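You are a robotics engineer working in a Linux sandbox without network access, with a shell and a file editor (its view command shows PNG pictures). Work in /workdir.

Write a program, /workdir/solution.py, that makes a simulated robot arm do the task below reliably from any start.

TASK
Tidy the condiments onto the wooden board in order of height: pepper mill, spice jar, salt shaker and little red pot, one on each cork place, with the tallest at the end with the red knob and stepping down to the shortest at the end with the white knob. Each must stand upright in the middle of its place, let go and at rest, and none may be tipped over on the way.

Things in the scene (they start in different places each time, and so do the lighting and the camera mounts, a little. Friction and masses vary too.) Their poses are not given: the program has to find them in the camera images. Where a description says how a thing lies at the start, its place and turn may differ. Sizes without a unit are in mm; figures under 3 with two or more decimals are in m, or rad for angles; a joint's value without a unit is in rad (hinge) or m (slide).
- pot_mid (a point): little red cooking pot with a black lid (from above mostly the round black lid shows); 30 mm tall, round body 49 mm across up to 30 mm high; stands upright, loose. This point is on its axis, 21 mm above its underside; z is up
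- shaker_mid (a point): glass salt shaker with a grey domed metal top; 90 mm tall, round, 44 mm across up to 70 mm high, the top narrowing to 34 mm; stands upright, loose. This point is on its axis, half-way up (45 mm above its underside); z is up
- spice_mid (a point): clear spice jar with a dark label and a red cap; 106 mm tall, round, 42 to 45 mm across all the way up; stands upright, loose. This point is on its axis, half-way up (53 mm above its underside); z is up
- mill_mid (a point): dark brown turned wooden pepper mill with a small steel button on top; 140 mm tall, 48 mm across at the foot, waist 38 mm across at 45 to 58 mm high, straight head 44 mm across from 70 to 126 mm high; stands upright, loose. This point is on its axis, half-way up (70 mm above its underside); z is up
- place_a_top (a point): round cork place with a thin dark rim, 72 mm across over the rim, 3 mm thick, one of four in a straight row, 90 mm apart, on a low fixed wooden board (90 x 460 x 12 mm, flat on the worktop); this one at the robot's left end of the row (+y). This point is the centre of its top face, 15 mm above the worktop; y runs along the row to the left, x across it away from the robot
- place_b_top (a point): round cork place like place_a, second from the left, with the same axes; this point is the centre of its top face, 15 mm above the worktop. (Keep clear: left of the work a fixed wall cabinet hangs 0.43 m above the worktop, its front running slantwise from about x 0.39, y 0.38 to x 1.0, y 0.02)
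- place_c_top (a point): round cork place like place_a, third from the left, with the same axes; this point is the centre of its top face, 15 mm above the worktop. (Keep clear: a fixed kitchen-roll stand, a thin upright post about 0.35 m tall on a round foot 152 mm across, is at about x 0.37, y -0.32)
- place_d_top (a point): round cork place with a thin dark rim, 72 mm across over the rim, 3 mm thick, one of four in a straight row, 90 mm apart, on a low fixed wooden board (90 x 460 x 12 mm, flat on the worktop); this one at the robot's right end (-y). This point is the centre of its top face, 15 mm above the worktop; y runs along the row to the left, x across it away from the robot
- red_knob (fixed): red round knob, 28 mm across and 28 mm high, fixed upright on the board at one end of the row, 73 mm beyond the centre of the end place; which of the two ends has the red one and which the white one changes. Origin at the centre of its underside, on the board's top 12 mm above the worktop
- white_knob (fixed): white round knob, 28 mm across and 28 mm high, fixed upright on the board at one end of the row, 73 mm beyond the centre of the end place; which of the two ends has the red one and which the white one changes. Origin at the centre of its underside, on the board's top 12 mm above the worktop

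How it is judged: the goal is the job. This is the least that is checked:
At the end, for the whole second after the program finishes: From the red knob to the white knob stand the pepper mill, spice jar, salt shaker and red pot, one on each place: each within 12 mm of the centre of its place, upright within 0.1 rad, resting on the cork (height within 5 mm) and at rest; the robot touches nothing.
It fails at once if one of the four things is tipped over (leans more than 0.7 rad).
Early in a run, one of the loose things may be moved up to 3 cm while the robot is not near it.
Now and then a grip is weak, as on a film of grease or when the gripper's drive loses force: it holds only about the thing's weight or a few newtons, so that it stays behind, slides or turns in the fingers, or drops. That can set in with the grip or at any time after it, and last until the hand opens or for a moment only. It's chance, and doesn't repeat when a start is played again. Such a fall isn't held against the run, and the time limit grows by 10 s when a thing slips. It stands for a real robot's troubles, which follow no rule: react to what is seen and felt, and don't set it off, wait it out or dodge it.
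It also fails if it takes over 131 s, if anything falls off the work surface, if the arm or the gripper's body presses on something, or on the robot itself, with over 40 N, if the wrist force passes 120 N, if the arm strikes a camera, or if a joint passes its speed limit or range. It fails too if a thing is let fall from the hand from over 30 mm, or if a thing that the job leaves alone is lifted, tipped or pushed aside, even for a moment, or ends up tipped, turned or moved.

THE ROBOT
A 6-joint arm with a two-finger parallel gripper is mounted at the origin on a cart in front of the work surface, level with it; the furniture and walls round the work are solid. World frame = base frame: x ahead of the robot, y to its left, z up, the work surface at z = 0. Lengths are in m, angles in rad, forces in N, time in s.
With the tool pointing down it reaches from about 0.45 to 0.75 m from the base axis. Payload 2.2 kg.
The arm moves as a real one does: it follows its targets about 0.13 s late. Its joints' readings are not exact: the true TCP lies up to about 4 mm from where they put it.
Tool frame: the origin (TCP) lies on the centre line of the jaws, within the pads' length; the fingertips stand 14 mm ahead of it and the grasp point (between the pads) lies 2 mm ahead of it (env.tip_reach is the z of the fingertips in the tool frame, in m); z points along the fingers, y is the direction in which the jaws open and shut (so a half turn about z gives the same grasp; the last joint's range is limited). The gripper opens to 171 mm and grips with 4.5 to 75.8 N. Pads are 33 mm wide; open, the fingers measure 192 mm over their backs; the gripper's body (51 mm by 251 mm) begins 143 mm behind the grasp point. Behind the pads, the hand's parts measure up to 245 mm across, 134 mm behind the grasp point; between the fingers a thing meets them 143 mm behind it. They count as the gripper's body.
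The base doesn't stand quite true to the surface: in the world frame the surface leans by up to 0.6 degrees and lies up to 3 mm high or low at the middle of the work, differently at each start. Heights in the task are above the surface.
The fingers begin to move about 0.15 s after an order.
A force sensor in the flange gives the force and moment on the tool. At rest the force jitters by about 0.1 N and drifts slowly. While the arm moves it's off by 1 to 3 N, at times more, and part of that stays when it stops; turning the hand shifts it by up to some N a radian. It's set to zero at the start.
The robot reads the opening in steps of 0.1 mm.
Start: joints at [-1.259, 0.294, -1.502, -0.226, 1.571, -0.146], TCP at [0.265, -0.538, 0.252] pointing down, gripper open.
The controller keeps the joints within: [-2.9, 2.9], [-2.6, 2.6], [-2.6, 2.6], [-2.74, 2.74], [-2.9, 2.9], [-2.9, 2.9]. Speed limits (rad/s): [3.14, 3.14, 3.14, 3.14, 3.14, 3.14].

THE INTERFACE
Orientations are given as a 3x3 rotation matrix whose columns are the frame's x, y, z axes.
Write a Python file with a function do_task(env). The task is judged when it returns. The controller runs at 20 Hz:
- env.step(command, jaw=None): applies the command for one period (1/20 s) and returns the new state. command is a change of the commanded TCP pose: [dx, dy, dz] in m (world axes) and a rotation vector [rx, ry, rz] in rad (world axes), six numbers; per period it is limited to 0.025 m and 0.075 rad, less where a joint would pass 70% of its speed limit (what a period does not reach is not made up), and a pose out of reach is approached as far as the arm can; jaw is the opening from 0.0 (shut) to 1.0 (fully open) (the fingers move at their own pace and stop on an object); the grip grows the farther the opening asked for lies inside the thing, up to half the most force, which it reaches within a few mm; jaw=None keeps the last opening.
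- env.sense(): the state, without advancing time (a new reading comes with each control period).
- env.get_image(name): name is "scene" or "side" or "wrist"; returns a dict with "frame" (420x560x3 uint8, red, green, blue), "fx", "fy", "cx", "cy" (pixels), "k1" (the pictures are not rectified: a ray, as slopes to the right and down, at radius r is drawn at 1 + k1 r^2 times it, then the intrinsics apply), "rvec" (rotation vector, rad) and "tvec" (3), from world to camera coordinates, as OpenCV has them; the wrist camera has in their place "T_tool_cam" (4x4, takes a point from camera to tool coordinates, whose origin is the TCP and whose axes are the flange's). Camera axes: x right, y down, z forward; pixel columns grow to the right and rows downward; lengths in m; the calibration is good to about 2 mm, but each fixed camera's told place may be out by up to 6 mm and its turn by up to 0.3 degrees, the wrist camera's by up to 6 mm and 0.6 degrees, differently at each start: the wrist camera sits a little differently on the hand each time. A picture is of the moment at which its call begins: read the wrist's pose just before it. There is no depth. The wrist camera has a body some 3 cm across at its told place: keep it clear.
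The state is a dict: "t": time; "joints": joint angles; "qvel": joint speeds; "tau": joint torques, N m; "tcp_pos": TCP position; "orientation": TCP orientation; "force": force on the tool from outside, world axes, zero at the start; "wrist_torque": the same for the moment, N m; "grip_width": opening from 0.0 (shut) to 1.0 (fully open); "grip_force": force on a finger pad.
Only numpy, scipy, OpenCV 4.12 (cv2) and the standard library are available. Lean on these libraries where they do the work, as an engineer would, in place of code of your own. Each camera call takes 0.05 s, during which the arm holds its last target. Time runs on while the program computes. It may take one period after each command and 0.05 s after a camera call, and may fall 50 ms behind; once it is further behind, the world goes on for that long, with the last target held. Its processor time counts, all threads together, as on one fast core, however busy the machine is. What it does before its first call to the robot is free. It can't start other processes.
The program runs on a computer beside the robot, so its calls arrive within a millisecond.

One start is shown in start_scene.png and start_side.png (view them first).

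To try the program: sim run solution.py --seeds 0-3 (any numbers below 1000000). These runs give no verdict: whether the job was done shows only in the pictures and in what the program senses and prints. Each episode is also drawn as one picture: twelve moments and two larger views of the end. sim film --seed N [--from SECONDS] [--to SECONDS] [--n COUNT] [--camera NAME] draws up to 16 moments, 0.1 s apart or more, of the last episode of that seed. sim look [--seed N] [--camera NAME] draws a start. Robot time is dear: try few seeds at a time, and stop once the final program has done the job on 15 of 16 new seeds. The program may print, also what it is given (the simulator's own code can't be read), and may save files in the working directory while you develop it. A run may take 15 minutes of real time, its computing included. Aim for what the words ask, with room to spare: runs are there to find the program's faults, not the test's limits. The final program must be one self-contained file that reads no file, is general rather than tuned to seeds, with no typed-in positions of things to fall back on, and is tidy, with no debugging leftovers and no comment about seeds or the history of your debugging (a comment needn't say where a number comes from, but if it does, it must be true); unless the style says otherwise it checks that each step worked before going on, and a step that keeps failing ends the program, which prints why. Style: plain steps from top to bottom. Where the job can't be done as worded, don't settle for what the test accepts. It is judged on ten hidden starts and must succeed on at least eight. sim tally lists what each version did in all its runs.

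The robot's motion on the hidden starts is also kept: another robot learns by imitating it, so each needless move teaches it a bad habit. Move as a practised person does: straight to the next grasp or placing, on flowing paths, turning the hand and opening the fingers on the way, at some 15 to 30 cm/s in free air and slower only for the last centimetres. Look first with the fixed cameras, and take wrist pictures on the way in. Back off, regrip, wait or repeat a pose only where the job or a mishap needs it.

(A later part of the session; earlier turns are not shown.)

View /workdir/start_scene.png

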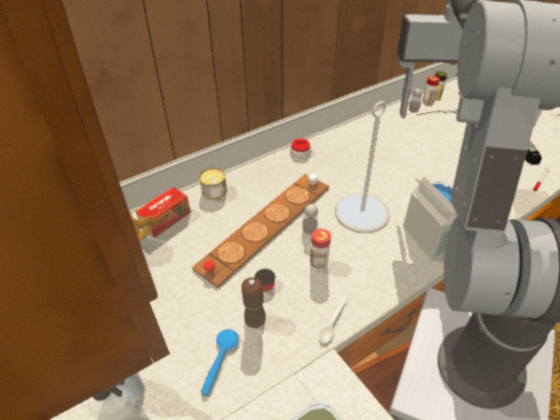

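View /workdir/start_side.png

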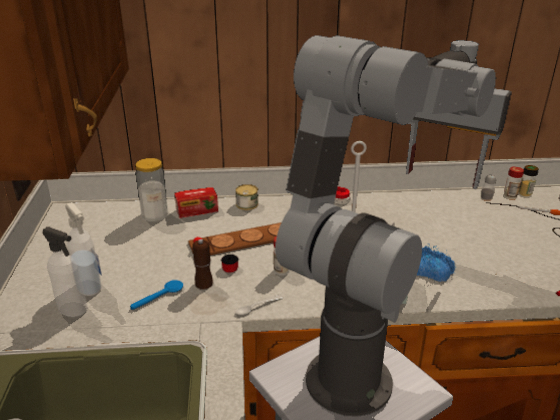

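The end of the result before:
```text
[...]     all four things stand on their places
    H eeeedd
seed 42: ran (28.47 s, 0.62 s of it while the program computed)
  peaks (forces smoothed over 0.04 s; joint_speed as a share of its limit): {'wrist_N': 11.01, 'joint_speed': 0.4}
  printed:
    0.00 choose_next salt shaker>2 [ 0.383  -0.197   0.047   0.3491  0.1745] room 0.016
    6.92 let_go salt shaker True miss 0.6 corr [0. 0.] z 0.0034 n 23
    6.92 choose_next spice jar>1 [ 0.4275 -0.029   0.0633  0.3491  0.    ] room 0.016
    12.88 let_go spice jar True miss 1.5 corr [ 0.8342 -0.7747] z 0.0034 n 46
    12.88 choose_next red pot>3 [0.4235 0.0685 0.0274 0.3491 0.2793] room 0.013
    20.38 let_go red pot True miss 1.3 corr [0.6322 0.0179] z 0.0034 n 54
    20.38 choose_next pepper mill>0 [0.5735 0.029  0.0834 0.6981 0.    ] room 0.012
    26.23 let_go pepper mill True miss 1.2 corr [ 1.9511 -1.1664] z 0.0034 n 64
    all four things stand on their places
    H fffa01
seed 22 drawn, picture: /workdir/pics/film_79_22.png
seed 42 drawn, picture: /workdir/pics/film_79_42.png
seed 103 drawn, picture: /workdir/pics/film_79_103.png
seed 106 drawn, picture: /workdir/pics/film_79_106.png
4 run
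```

```bash
cd /workdir && cat data/r22.txt; cat tail.py; cat lib.py; cat p4.py
```

```text
0.00 locate spice jar [ 0.4885 -0.207   0.    ] d [-1.5  3. ] 0.61 1.00
0.00 locate spice jar [ 0.481 -0.187  0.   ] d [ 3. -9.] 0.24 1.00
0.00 locate spice jar [0.4165 0.1255 0.    ] d [ 2.5 -0.5] 0.16 1.00
0.00 locate pepper mill [0.593 0.016 0.   ] d [-1. -2.] 0.66 1.00
0.00 locate pepper mill [0.593 0.016 0.   ] d [ 3. -6.] 0.66 1.00
0.00 locate pepper mill [0.411  0.1355 0.    ] d [ 1.  -2.5] 0.15 1.00
0.00 locate red pot [0.4385 0.081  0.    ] d [ 0.5 -1. ] 0.46 1.00
0.00 locate red pot [0.4385 0.081  0.    ] d [-3.5 -1. ] 0.46 1.00
0.00 locate red pot [0.493 0.18  0.   ] d [-1. -2.] 0.16 1.00
0.00 locate salt shaker [ 0.4575 -0.0415  0.    ] d [-0.5  0.5] 0.77 1.00
0.00 locate salt shaker [ 0.4885 -0.382   0.    ] d [ 2.5 -4. ] 0.25 1.00
0.00 locate salt shaker [0.639 0.193 0.   ] d [ 5. -9.] 0.14 1.00
0.00 plan_carry [ 0.5432 -0.4001  0.095  -0.6981  0.1745] room 0.029 h 0.037
0.00 choose_next pepper mill>3 [ 0.593   0.016   0.08   -0.6981  0.1745] room 0.013
1.64 locate spice jar [ 0.4975 -0.2075 -0.0015] d [ 9.  -0.5] 0.70 0.67
2.04 locate spice jar [ 0.4965 -0.208  -0.0013] d [-1.  -0.5] 0.80 0.83
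2.44 locate pepper mill [ 0.602   0.0135 -0.0014] d [ 9.  -2.5] 1.02 1.00
2.44 locate spice jar [ 0.4965 -0.2075 -0.0014] d [0.  0.5] 0.84 1.00
2.69 locate pepper mill [ 0.6025  0.0135 -0.0015] d [0.5 0. ] 1.05 0.84
2.69 locate spice jar [ 0.4965 -0.2075 -0.0015] d [0. 0.] 0.87 1.00
2.69 locate salt shaker [ 0.4635 -0.0435 -0.0015] d [ 6. -2.] 0.87 1.00
2.94 locate pepper mill [ 0.6025  0.0125 -0.0015] d [ 0. -1.] 0.59 0.62
2.94 locate spice jar [ 0.497  -0.2085 -0.0015] d [ 0.5 -1. ] 0.92 1.00
3.19 locate pepper mill [ 0.603   0.0135 -0.0015] d [0.5 1. ] 1.05 1.00
3.19 locate spice jar [ 0.498  -0.209  -0.0015] d [ 1.  -0.5] 0.70 0.85
3.19 locate salt shaker [ 0.4635 -0.045  -0.0015] d [ 0.  -1.5] 0.52 0.58
3.59 locate pepper mill [ 0.6035  0.013  -0.0015] d [ 0.5 -0.5] 0.98 1.00
3.99 locate pepper mill [ 0.603   0.013  -0.0015] d [-0.5  0. ] 0.89 0.76
3.99 reach_for True corr [10.4856 -2.9867 -1.4851]
4.54 close_on True gap 43.2 F 37.9 err [ 0.3114 -0.3263  0.7538]
4.54 find -0.6 F 37.9 gap 43.2 z -0.0015
4.54 plan_carry [ 0.5569 -0.4093  0.0973 -0.6981  0.1745] room 0.030 h 0.041
4.69 find -0.5 F 20.7 gap 43.4 z -0.0015
4.84 find 0.8 F 38.0 gap 43.1 z 0.0016
4.99 find 1.1 F 37.9 gap 43.1 z 0.0153
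5.14 find 1.1 F 37.9 gap 43.1 z 0.0254
5.34 find 1.0 F 37.9 gap 43.1 z 0.0348
5.54 find 1.2 F 37.9 gap 43.1 z 0.0366
5.54 locate spice jar [ 0.4965 -0.208  -0.0015] d [-1.5  1. ] 0.68 0.88
5.74 find 2.0 F 37.9 gap 43.1 z 0.0372
7.49 set_down height -2.4
7.54 locate red pot [0.4388 0.0809 0.    ] d [13.5 -9. ] 0.54 1.00
7.79 locate pepper mill [ 0.6035 -0.097  -0.0015] d [0.5 0. ] 0.90 0.76
7.79 locate spice jar [ 0.496  -0.208  -0.0015] d [-0.5  0. ] 0.75 0.85
7.79 let_go pepper mill True miss 315.5 corr [0. 0.] z -0.0015 n 24
8.34 close_on True gap 43.1 F 37.9 err [ 0.1584 -0.1131  0.4125]
8.34 find 0.5 F 37.9 gap 43.1 z -0.0015
8.34 plan_carry [ 0.5561 -0.4087  0.1003 -0.6981  0.1761] room 0.024 h 0.040
8.49 find 0.5 F 37.9 gap 43.1 z -0.0015
8.49 locate spice jar [ 0.496  -0.208  -0.0015] d [0. 0.] 0.75 0.86
8.64 find 0.4 F 37.9 gap 43.1 z 0.0039
8.64 locate spice jar [ 0.496  -0.208  -0.0015] d [0. 0.] 0.75 0.93
8.79 find 1.5 F 37.9 gap 43.1 z 0.0162
8.79 locate spice jar [ 0.4965 -0.208  -0.0015] d [0.5 0. ] 0.78 1.00
8.94 find 0.4 F 37.9 gap 43.1 z 0.0265
8.94 locate spice jar [ 0.4965 -0.208  -0.0015] d [0. 0.] 0.77 1.00
9.14 find 0.5 F 37.9 gap 43.1 z 0.0356
9.14 locate spice jar [ 0.4965 -0.208  -0.0015] d [0. 0.] 0.74 0.96
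9.34 find 1.7 F 37.9 gap 43.1 z 0.0381
9.54 find 2.0 F 37.9 gap 43.1 z 0.0384
9.74 find 2.2 F 37.9 gap 43.1 z 0.0386
9.94 find 0.5 F 37.9 gap 43.1 z 0.0385
10.14 find 2.2 F 37.9 gap 43.1 z 0.0380
10.34 find 2.3 F 37.9 gap 43.1 z 0.0340
11.39 set_down height -4.1
11.44 locate red pot [0.4388 0.0814 0.    ] d [13.5 -8.5] 0.45 1.00
11.69 locate pepper mill [ 0.5588 -0.3941  0.0135] d [ 0.5 -0.5] 0.84 0.80
11.69 let_go pepper mill True miss 16.1 corr [-0.3274 -1.0242] z -0.0015 n 56
12.44 close_on True gap 43.1 F 37.9 err [ 0.2886 -0.2115  0.6463]
12.44 find 2.2 F 37.9 gap 43.1 z 0.0135
12.44 plan_carry [ 0.5544 -0.4085  0.0972 -0.6981  0.1771] room 0.030 h 0.024
12.59 find 2.2 F 37.9 gap 43.1 z 0.0135
12.74 find 2.7 F 37.9 gap 43.1 z 0.0163
12.89 find 2.2 F 37.9 gap 43.1 z 0.0305
13.04 find 1.9 F 37.9 gap 43.1 z 0.0384
13.24 find 2.4 F 37.9 gap 43.1 z 0.0268
13.79 set_down height 0.0
13.84 locate red pot [0.4388 0.0814 0.    ] d [13.5 -8.5] 0.47 1.00
14.09 locate pepper mill [ 0.5564 -0.4105  0.0135] d [ 2. -2.] 0.77 0.76
14.09 let_go pepper mill True miss 0.6 corr [-0.3274 -1.0242] z -0.0015 n 64
14.09 plan_carry [ 0.5913 -0.3267  0.0735 -0.3491  0.2793] room 0.018 h 0.037
14.09 choose_next spice jar>2 [ 0.4965 -0.208   0.0585 -0.3491  0.2793] room 0.013
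14.49 locate pepper mill [ 0.5554 -0.4095  0.0135] d [-1.  1.] 0.93 1.00
14.89 locate pepper mill [ 0.5554 -0.4095  0.0135] d [0. 0.] 1.03 1.00
15.14 locate pepper mill [ 0.5559 -0.4095  0.0135] d [0.5 0. ] 1.03 1.00
15.64 locate spice jar [ 0.496  -0.208  -0.0015] d [-0.5  0. ] 0.88 1.00
15.64 locate salt shaker [ 0.4635 -0.0445 -0.0015] d [ 0. -1.] 0.89 1.00
15.89 locate spice jar [ 0.4955 -0.2085 -0.0015] d [-0.5 -0.5] 0.86 1.00
15.89 locate salt shaker [ 0.4665 -0.0455 -0.0015] d [ 3. -1.] 0.63 0.73
16.29 locate spice jar [ 0.4955 -0.209  -0.0015] d [ 0.  -0.5] 0.82 0.95
16.49 reach_for True corr [-0.9966 -0.889   0.    ]
16.99 close_on True gap 43.1 F 37.9 err [ 0.5843 -0.3147  0.9961]
16.99 find -1.1 F 37.9 gap 43.1 z -0.0015
16.99 plan_carry [ 0.592  -0.3274  0.0775 -0.3491  0.2793] room 0.017 h 0.041
17.14 find -1.0 F 37.9 gap 43.1 z -0.0015
17.29 find -0.7 F 37.9 gap 43.1 z 0.0017
17.44 find -1.0 F 37.9 gap 43.1 z 0.0150
17.59 find -1.0 F 37.9 gap 43.1 z 0.0267
17.79 find -1.1 F 37.9 gap 43.1 z 0.0394
17.99 find -0.9 F 37.9 gap 43.1 z 0.0388
18.19 find -0.7 F 37.9 gap 43.1 z 0.0383
18.39 find -0.8 F 37.9 gap 43.1 z 0.0289
18.99 set_down height -0.2
19.04 locate red pot [0.4388 0.0809 0.    ] d [13.5 -9. ] 0.49 1.00
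19.29 locate spice jar [ 0.5919 -0.3291  0.0135] d [ 0.  -1.5] 0.73 0.80
19.29 let_go spice jar True miss 2.1 corr [-0.6396 -1.2147] z -0.0015 n 89
19.29 plan_carry [ 0.6256 -0.2446  0.0605 -0.3491  0.    ] room 0.021 h 0.037
19.29 choose_next salt shaker>1 [ 0.4665 -0.0455  0.0455 -0.3491  0.    ] room 0.013
19.69 locate spice jar [ 0.5924 -0.3291  0.0135] d [0.5 0. ] 0.80 1.00
20.09 locate spice jar [ 0.5924 -0.3281  0.0135] d [0. 1.] 0.77 1.00
21.34 locate salt shaker [ 0.4645 -0.045  -0.0015] d [-2.   0.5] 1.11 1.00
21.59 locate salt shaker [ 0.4645 -0.045  -0.0015] d [0. 0.] 1.04 1.00
21.99 locate salt shaker [ 0.4645 -0.0455 -0.0015] d [ 0.  -0.5] 1.06 1.00
22.19 reach_for True corr [-1.9984  0.1076  0.    ]
22.74 close_on True gap 38.7 F 37.6 err [ 0.8291 -0.2311  1.1443]
22.74 find -1.4 F 37.6 gap 38.7 z -0.0015
22.74 plan_carry [ 0.6274 -0.2447  0.0647 -0.3491  0.    ] room 0.020 h 0.041
22.89 find -1.5 F 37.7 gap 38.7 z -0.0015
23.04 find -1.2 F 37.4 gap 38.7 z 0.0018
23.19 find -1.4 F 37.4 gap 38.7 z 0.0143
23.34 find -1.4 F 37.4 gap 38.7 z 0.0254
23.54 find -1.3 F 37.4 gap 38.7 z 0.0365
23.74 find -1.2 F 37.4 gap 38.7 z 0.0374
23.94 find -1.2 F 37.4 gap 38.7 z 0.0376
24.14 find -1.1 F 37.4 gap 38.7 z 0.0374
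24.34 find -0.8 F 37.4 gap 38.7 z 0.0364
24.54 find -1.0 F 37.4 gap 38.7 z 0.0306
24.74 find -1.1 F 37.4 gap 38.7 z 0.0174
25.24 set_down height -0.1
25.29 locate red pot [0.4388 0.0814 0.    ] d [13.5 -8.5] 0.46 1.00
25.59 locate salt shaker [ 0.6274 -0.2467  0.0135] d [ 0. -2.] 1.00 1.00
25.59 let_go salt shaker True miss 2.8 corr [-0.5019 -1.1073] z -0.0015 n 105
25.59 plan_carry [ 0.6609 -0.1618  0.0355  0.3491  0.    ] room 0.021 h 0.036
25.59 choose_next red pot>0 [0.4385 0.081  0.022  0.3491 0.    ] room 0.014
25.99 locate salt shaker [ 0.6269 -0.2462  0.0135] d [-0.5  0.5] 1.07 1.00
26.39 locate salt shaker [ 0.6269 -0.2462  0.0135] d [0. 0.] 1.11 1.00
27.14 locate red pot [ 0.4445  0.08   -0.0015] d [ 6. -1.] 0.87 0.62
27.39 locate red pot [ 0.4445  0.079  -0.0015] d [ 0. -1.] 0.55 0.49
27.64 locate red pot [ 0.445   0.0785 -0.0015] d [ 0.5 -1.5] 1.09 0.95
27.89 locate red pot [ 0.445   0.0785 -0.0015] d [0. 0.] 1.08 1.00
28.39 reach_for True corr [ 6.4992 -2.498  -1.4843]
28.89 close_on True gap 46.5 F 37.9 err [ 0.8838 -0.0729  1.1859]
28.89 find -1.0 F 37.9 gap 46.5 z -0.0015
28.89 plan_carry [ 0.6622 -0.1614  0.0397  0.3491  0.    ] room 0.019 h 0.041
29.04 find -1.0 F 37.9 gap 46.5 z -0.0015
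29.19 find -1.0 F 37.9 gap 46.5 z 0.0025
29.34 find -1.0 F 37.9 gap 46.5 z 0.0139
29.49 find -1.0 F 37.9 gap 46.5 z 0.0249
29.69 find -1.0 F 37.9 gap 46.5 z 0.0349
29.89 find -1.0 F 37.9 gap 46.5 z 0.0370
30.09 find -1.1 F 37.9 gap 46.5 z 0.0373
30.29 find -1.1 F 37.9 gap 46.5 z 0.0373
30.49 find -1.0 F 37.9 gap 46.5 z 0.0370
30.69 find -1.1 F 37.9 gap 46.5 z 0.0363
30.89 find -1.1 F 37.9 gap 46.5 z 0.0332
31.09 find -1.2 F 37.9 gap 46.5 z 0.0235
31.59 set_down height -0.2
31.94 locate red pot [ 0.6624 -0.1629  0.0135] d [ 0.  -0.5] 1.05 1.00
31.94 let_go red pot True miss 1.0 corr [-0.1083 -2.5116] z -0.0015 n 112
32.19 locate red pot [ 0.6624 -0.1629  0.0135] d [0. 0.] 1.04 1.00
32.44 locate red pot [ 0.6624 -0.1629  0.0135] d [0. 0.] 1.05 1.00


# ======== development recorder (not part of the solution)
import pickle as _pk, hashlib as _hl, time as _tm
np.set_printoptions(precision=4,suppress=True,linewidth=170)
_FAKE=0
_LOG=[];_IM=[];_EV=[];_E=[None]
class _Env:
    def __init__(s,e): s.e=e;s.tip_reach=e.tip_reach;s.last=None
    def step(s,c,j=None):
        if _FAKE:
            if j>.4: s.n=0
            elif s.last['grip_force']>30 or getattr(s,'n',0)>0:
                s.n+=1
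                if s.n==1: s.g=s.last['grip_width'];s.k=getattr(s,'k',0)+1;s.when=np.random.default_rng().integers(8,24)
                if s.k%2 and s.n>=s.when:
                    if s.n==s.when:_ev('FAKE')
                    j=s.g+_FAKE/171 if s.n<s.when+3 else j
        r=s.e.step(c,j);_LOG.append(dict(r,cmd=np.array(c),jaw=j));s.last=r;return r
    def sense(s): s.last=s.e.sense();return s.last
    def get_image(s,n):
        r=s.e.get_image(n);_IM.append((n,s.last,r));return r
def _ev(*a,show=True):
    t=_E[0].last['t'];m=f'{t:.2f} '+' '.join(str(x) for x in a);_EV.append(m)
    if show:print(m)
def _wrap(name,fmt,show=True,cls=None):
    f=getattr(cls,name) if cls else globals()[name]
    def g(*a,**k):
        r=f(*a,**k);_ev(name,fmt(r,*a,**k),show=show);return r
    setattr(cls,name,g) if cls else globals().__setitem__(name,g)
_wrap('choose_next',lambda r,*a:f'{r[0].name}>{r[0].place} {r[1].goal} room {r[1].room:.3f}')
_wrap('plan_carry',lambda r,*a:f'{r.goal} room {r.room:.3f} h {r.controls[2,2]-r.start[2]:.3f}',False)
_wrap('reach_for',lambda r,arm,k,t,ro:f'{r} corr {(arm.pose-ro.goal)[:3]*1e3}',False)
_wrap('close_on',lambda r,arm,t:f'{r} gap {arm.gap*1e3:.1f} F {arm.state["grip_force"]:.1f} err {(arm.measured_pose()-arm.pose)[:3]*1e3}',False)
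_wrap('find',lambda r,g,v:f'{r*1e3:.1f} F {g.arm.state["grip_force"]:.1f} gap {g.arm.gap*1e3:.1f} z {g.arm.state["tcp_pos"][2]-g.depth:.4f}',False,Grip)
_wrap('locate',lambda r,v,t,g,*a,**k:f'{t.name} {r[0]} d {(r[0]-g)[:2]*1e3} {r[1]:.2f} {r[2]:.2f}',False)
_wrap('set_down',lambda r,arm,g,lo:f'height {(arm.state["tcp_pos"][2]-lo-g.depth)*1e3:.1f}',False)
_wrap('let_go',lambda r,arm,k,t,*a:f'{t.name} {r} miss {k.miss(t)*1e3:.1f} corr {k.board.corrections[t.place,:2]*1e3} z {k.board.pose[2]:.4f} n {len(k.board.sightings)}')
_do=do_task
def do_task(env):
    e=_E[0]=_Env(env)
    try:_do(e)
    finally:
        for n in('scene','wrist'):e.sense();e.get_image(n)
        h=_hl.md5(_IM[0][2]['frame'].tobytes()).hexdigest()[:6];print('H',h)
        _IM[:]=[(n,st,dict(r,frame=cv2.imencode('.jpg',r['frame'],[1,94,cv2.IMWRITE_JPEG_SAMPLING_FACTOR,cv2.IMWRITE_JPEG_SAMPLING_FACTOR_444])[1])) for n,st,r in _IM]
        _pk.dump((_LOG,_IM,_EV),open(f'/workdir/data/st_{h}.pkl','wb'))
import pickle,re,sys
exec(open('p1.py').read()+open('p2.py').read()+open('p3.py').read()+open('p4.py').read())
np.set_printoptions(precision=4,suppress=True,linewidth=170)
def load(s):
    L,I,E=pickle.load(open(f'data/r{s}.pkl','rb'));I=[(n,st,dict(r,frame=cv2.imdecode(r['frame'],1))) for n,st,r in I]
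    return L,I,E,calibrate_mount(I[0][2],I[0][1])
def draw(im,view,th,foot,S,col=(0,255,0),axis=UP):
    for p in view.project(shape_points(th,foot,axis,view.centre)[0]): cv2.circle(im,((p+.5)*S).astype(int),1,col)


# ---------------------------------------------------------------- the steps

ATTEMPTS = 6            # for each thing
LOOKOUTS = np.array([(0.48, -0.12, 0.24, 0.3, 0.0),     # hand poses whose views cover the working area
                     (0.42, -0.02, 0.24, 0.0, 0.0),
                     (0.46, 0.04, 0.20, -0.4, 0.0)])


def heading(pose):
    return np.array([np.cos(pose[3]), np.sin(pose[3]), 0.0])


def between_fingers(arm, thing):
    if thing.foot is None or arm.pose[2] > thing.foot[2] + thing.height:
        return False
    offset = thing.foot - arm.pose[:3]
    return abs(offset @ heading(arm.pose)) < 0.03 and abs(offset @ np.cross(UP, heading(arm.pose))) < 0.014


def misplaced(arm, kitchen):
    """The things still to be moved; one that is between the fingers is seen best, so it is judged more strictly."""
    return [thing for thing in kitchen.things
            if kitchen.miss(thing) > (0.005 if between_fingers(arm, thing) else 0.008)]


def run(arm, route, speed=0.15):
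    move = Move(arm, route, speed)
    while not move.done:
        move.advance(look_every=np.inf)


def reach_for(arm, kitchen, thing, route):
    """Bring the open fingers round the thing, looking on the way.  False if it has to be planned anew."""
    move = Move(arm, route, speed=0.28)
    planned, sightings, waited = thing.foot.copy(), 0, 0
    move.held_back = True
    while not move.done:
        near = -0.25 < move.descent - move.clock < 0.7
        exploring = not kitchen.board.settled or any(other.doubt > 0 for other in kitchen.things)
        view = move.advance(look_every=4 if near else 7 if exploring else np.inf)
        if view is not None and thing in kitchen.update(view) and thing.doubt == 0:
            sightings += 1
        move.correction = thing.foot - planned
        if move.held_back and sightings and move.lagging < 0.008 and near:
            grasp = route.goal + np.append(move.correction, (0, 0))
            if kitchen.room(skip=thing)(np.array([grasp, raised(grasp, 0.03)])).min() > 0.003:
                move.held_back = False
        if move.held_back and move.clock >= move.descent:
            waited += 1
            if waited > 10:
                if not sightings:
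                    print(f"the {thing.name} is not where it was thought to be")
                    thing.foot = None
                return False
    return True


def centre_on(arm, kitchen, thing):
    """Ready a new grasp of a thing that still stands between the open fingers, if there is room for it."""
    grasp = np.append(thing.foot + UP * grasp_height(thing, arm.pose[4]), arm.pose[3:])
    if kitchen.room(skip=thing)(grasp[None]).min() < 0.002:
        return False
    if np.linalg.norm(grasp - arm.pose) > 0.004:
        run(arm, Route(arm.pose, grasp), 0.1)
    return True


class Grip:
    """Watches how a gripped thing sits in the fingers."""

    def __init__(self, arm, thing):
        self.arm, self.thing = arm, thing
        self.depth = arm.state["tcp_pos"][2] - thing.foot[2]        # of its underside below the TCP
        self.gap, self.force = arm.gap, arm.state["grip_force"]
        self.slack = False
        self.seat = self.find(arm.look())

    def find(self, view):
        """How far from the middle of the pads the thing seems to sit.

        The camera looks at it slantwise, so sliding down shows as a shift just as turning does.
        """
        foot = self.arm.state["tcp_pos"] - UP * self.depth
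        offsets = grid(0.024, 0.0004, dims=1)
        scores = Matcher(view, self.thing, foot, 0.024).scores(offsets * heading(self.arm.measured_pose()))[0]
        best = np.argmax(scores)
        weights = np.maximum(scores - 0.8 * scores[best], 1e-9) * (np.abs(offsets[:, 0] - offsets[best]) < 0.002)
        return weights @ offsets[:, 0] / weights.sum()

    @property
    def empty(self):
        return self.arm.gap < self.thing.width - 0.014

    def slipping(self, view):
        """Call once a period: True if the force stays down, the gap changes or the thing is seen to shift."""
        was_slack, self.slack = self.slack, self.arm.state["grip_force"] < 0.5 * self.force
        if (was_slack and self.slack) or abs(self.arm.gap - self.gap) > 0.0012:
            return True
        return view is not None and abs(self.find(view) - self.seat) > 0.0018


def close_on(arm, thing):
    """Close the fingers; True if they stop at the thing's width."""
    arm.opening = thing.width - 0.018
    for _ in range(24):
        before = arm.gap
        arm.step()
        if abs(arm.gap - before) < 0.0004 and arm.gap < thing.width + 0.008:
            break
    return abs(arm.gap - thing.width) < 0.009 and arm.state["grip_force"] > 1


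def carry(arm, kitchen, thing, grip):
    """Carry the thing to just above its place.  False if it slips or there is no way."""
    places, costs = stances(kitchen, thing, kitchen.board.place(thing.place), arm.pose[4:])
    place = places[0, np.argmin(costs[0] + 0.06 * np.abs(YAWS - arm.pose[3]))]
    offset = UP * (grip.depth + 0.003) - np.clip(grip.seat, -0.008, 0.008) * heading(place)
    for _ in range(3):
        place[:3] = kitchen.board.place(thing.place) + offset
        route = plan_carry(kitchen, thing, arm.pose, place)
        if route.room < 0:
            break
        move = Move(arm, route, speed=0.22, rise_speed=0.07, end_speed=0.025)
        while not move.done:
            view = move.advance(look_every=2 if move.clock < move.ascent + 0.2 else 3)
            if grip.slipping(view):
                print(f"the {thing.name} slipped")
                if not grip.slack:      # it may be dragging already; one that only starts to fall lands ahead
                    arm.brake()
                return False
            if view is not None and move.clock < move.descent:
                view.hide(shape_points(thing, view.tcp - UP * grip.depth, view.centre)[0])
                seen = kitchen.update(view, held=thing)
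                move.correction = kitchen.board.place(thing.place) + offset - place[:3]
                if seen and kitchen.room(skip=thing, load=(thing.radius, grip.depth))(move.ahead()).min() < -0.001:
                    arm.brake()     # something stands in the way after all
                    break
        else:
            return True
    print(f"there is no clear way for the {thing.name} from this grasp")
    return False


def set_down(arm, grip, support):
    """Lower the hand until the support, expected at that height, is felt."""
    forces = [arm.state["force"][2]]
    while not grip.empty and (height := arm.pose[2] - grip.depth - support) > -0.008:
        arm.step(raised(arm.pose, -np.clip(0.15 * height, 0.0011, 0.004)))
        forces.append(arm.state["force"][2])
        if forces[-1] - np.median(forces[-8:]) > 3.5:
            arm.step(raised(arm.pose, arm.state["tcp_pos"][2] - arm.pose[2]))
            return


def let_go(arm, kitchen, thing):
    """Open the fingers, and see where the thing and the others stand."""
    arm.opening = OPENING
    arm.step()
    thing.foot, thing.doubt = np.append(arm.pose[:2], kitchen.ground(arm.pose)), 0.004
    if any(other.foot is None or other.doubt >= UNCONFIRMED for other in kitchen.things):
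        kitchen.survey(fixed_view(arm.env, "scene"))
    for _ in range(20):
        if arm.gap > thing.width + 0.012:
            return thing in kitchen.update(arm.look())
        arm.step()
    raise Failure("the fingers don't open")


def rescue(arm, kitchen, thing, grip):
    """After a slip, stand what is still in the fingers on the nearest flat, free spot."""
    if grip.empty:
        return
    aloft = arm.pose[2] - grip.depth > kitchen.ground(arm.pose) + 0.01
    shifts = grid(0.084, 0.007)
    spots = arm.pose + np.pad(shifts, ((0, 0), (0, 3)))
    inset = kitchen.board.inset(spots)
    spots[:, 2] = kitchen.ground(spots) + grip.depth
    room = kitchen.room(skip=thing, load=(thing.radius, grip.depth))(spots).min(1)
    unfit = (room < 0.002 * aloft) | ((inset > -thing.radius - 0.008 * aloft) & (inset < 0.022))
    spot = spots[np.argmin(np.linalg.norm(shifts, axis=1) + unfit)]
    if np.any(spot[:2] != arm.pose[:2]):
        run(arm, Route(arm.pose, np.concatenate([spot[:2], arm.pose[2:]])), 0.1)
    set_down(arm, grip, kitchen.ground(arm.pose) + 0.005)


def withdraw(arm, kitchen, thing):
    """Lift the open fingers clear of the thing; True if it is seen standing on the way."""
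    height = max(thing.foot[2] + thing.height + HEADROOM + 0.01 - arm.pose[2], 0.002)
    move = Move(arm, Route(arm.pose, raised(arm.pose, height), rise=height), speed=0.2)
    seen = False
    while not move.done:
        view = move.advance(look_every=4)
        seen |= view is not None and thing in kitchen.update(view)
    return seen


def look_for(arm, kitchen, thing):
    """Search for a lost thing from above: first from here, then from lookouts over the working area."""
    thing.foot = None
    for lookout in [np.array([*arm.pose[:2], max(arm.pose[2], 0.17), arm.pose[3], 0.0]), *LOOKOUTS]:
        route = plan_route(arm.pose, lookout, max(0.0, 0.17 - arm.pose[2]), 0.0, kitchen.room(), (0.02, 0.06))
        if route.room > 0.003:
            run(arm, route, 0.25)
            view = arm.look()
            matches = [search(view, thing, kitchen.free)]
            matches += [locate(view, thing, kitchen.board.place(index), 0.045) for index in range(4)]
            foot, score, _ = max(matches, key=lambda match: match[1])
            if score > SURE:
                thing.foot, thing.doubt = foot, 0.012
                return
    raise Failure(f"the {thing.name} is not to be seen standing anywhere; it may have fallen over")


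def move_one(arm, kitchen, todo):
    """Make one attempt at taking one of the things to its place; return that thing."""
    # Get the fingers round it.
    if all(thing.foot is None for thing in todo):
        look_for(arm, kitchen, todo[0])
    thing = next((thing for thing in todo if between_fingers(arm, thing)), None)
    ready = thing is not None and thing.attempts < 3 and centre_on(arm, kitchen, thing)
    if not ready:
        thing, route = choose_next(kitchen, [thing for thing in todo if thing.foot is not None], arm.pose)
    thing.attempts += 1
    if thing.attempts > ATTEMPTS:
        raise Failure(f"the {thing.name} is still not in its place after {ATTEMPTS} attempts")
    if not ready and not reach_for(arm, kitchen, thing, route):
        if thing.foot is None:
            look_for(arm, kitchen, thing)
        return thing

    # Grip it, carry it over and set it down.
    if close_on(arm, thing):
        grip = Grip(arm, thing)
        if carry(arm, kitchen, thing, grip):
            set_down(arm, grip, kitchen.board.place(thing.place)[2])
        else:
            rescue(arm, kitchen, thing, grip)
    else:
        print(f"the fingers missed the {thing.name}")

    # Let go, and see that it stands.
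    if not (let_go(arm, kitchen, thing) or withdraw(arm, kitchen, thing)):
        look_for(arm, kitchen, thing)
    return thing


def do_task(env):
    try:
        arm = Arm(env)
        kitchen = Kitchen(env)
        while todo := misplaced(arm, kitchen):
            thing = move_one(arm, kitchen, todo)
            if between_fingers(arm, thing) and not misplaced(arm, kitchen):
                withdraw(arm, kitchen, thing)
        print("all four things stand on their places")
    except Failure as reason:
        print("stopped:", reason)
```

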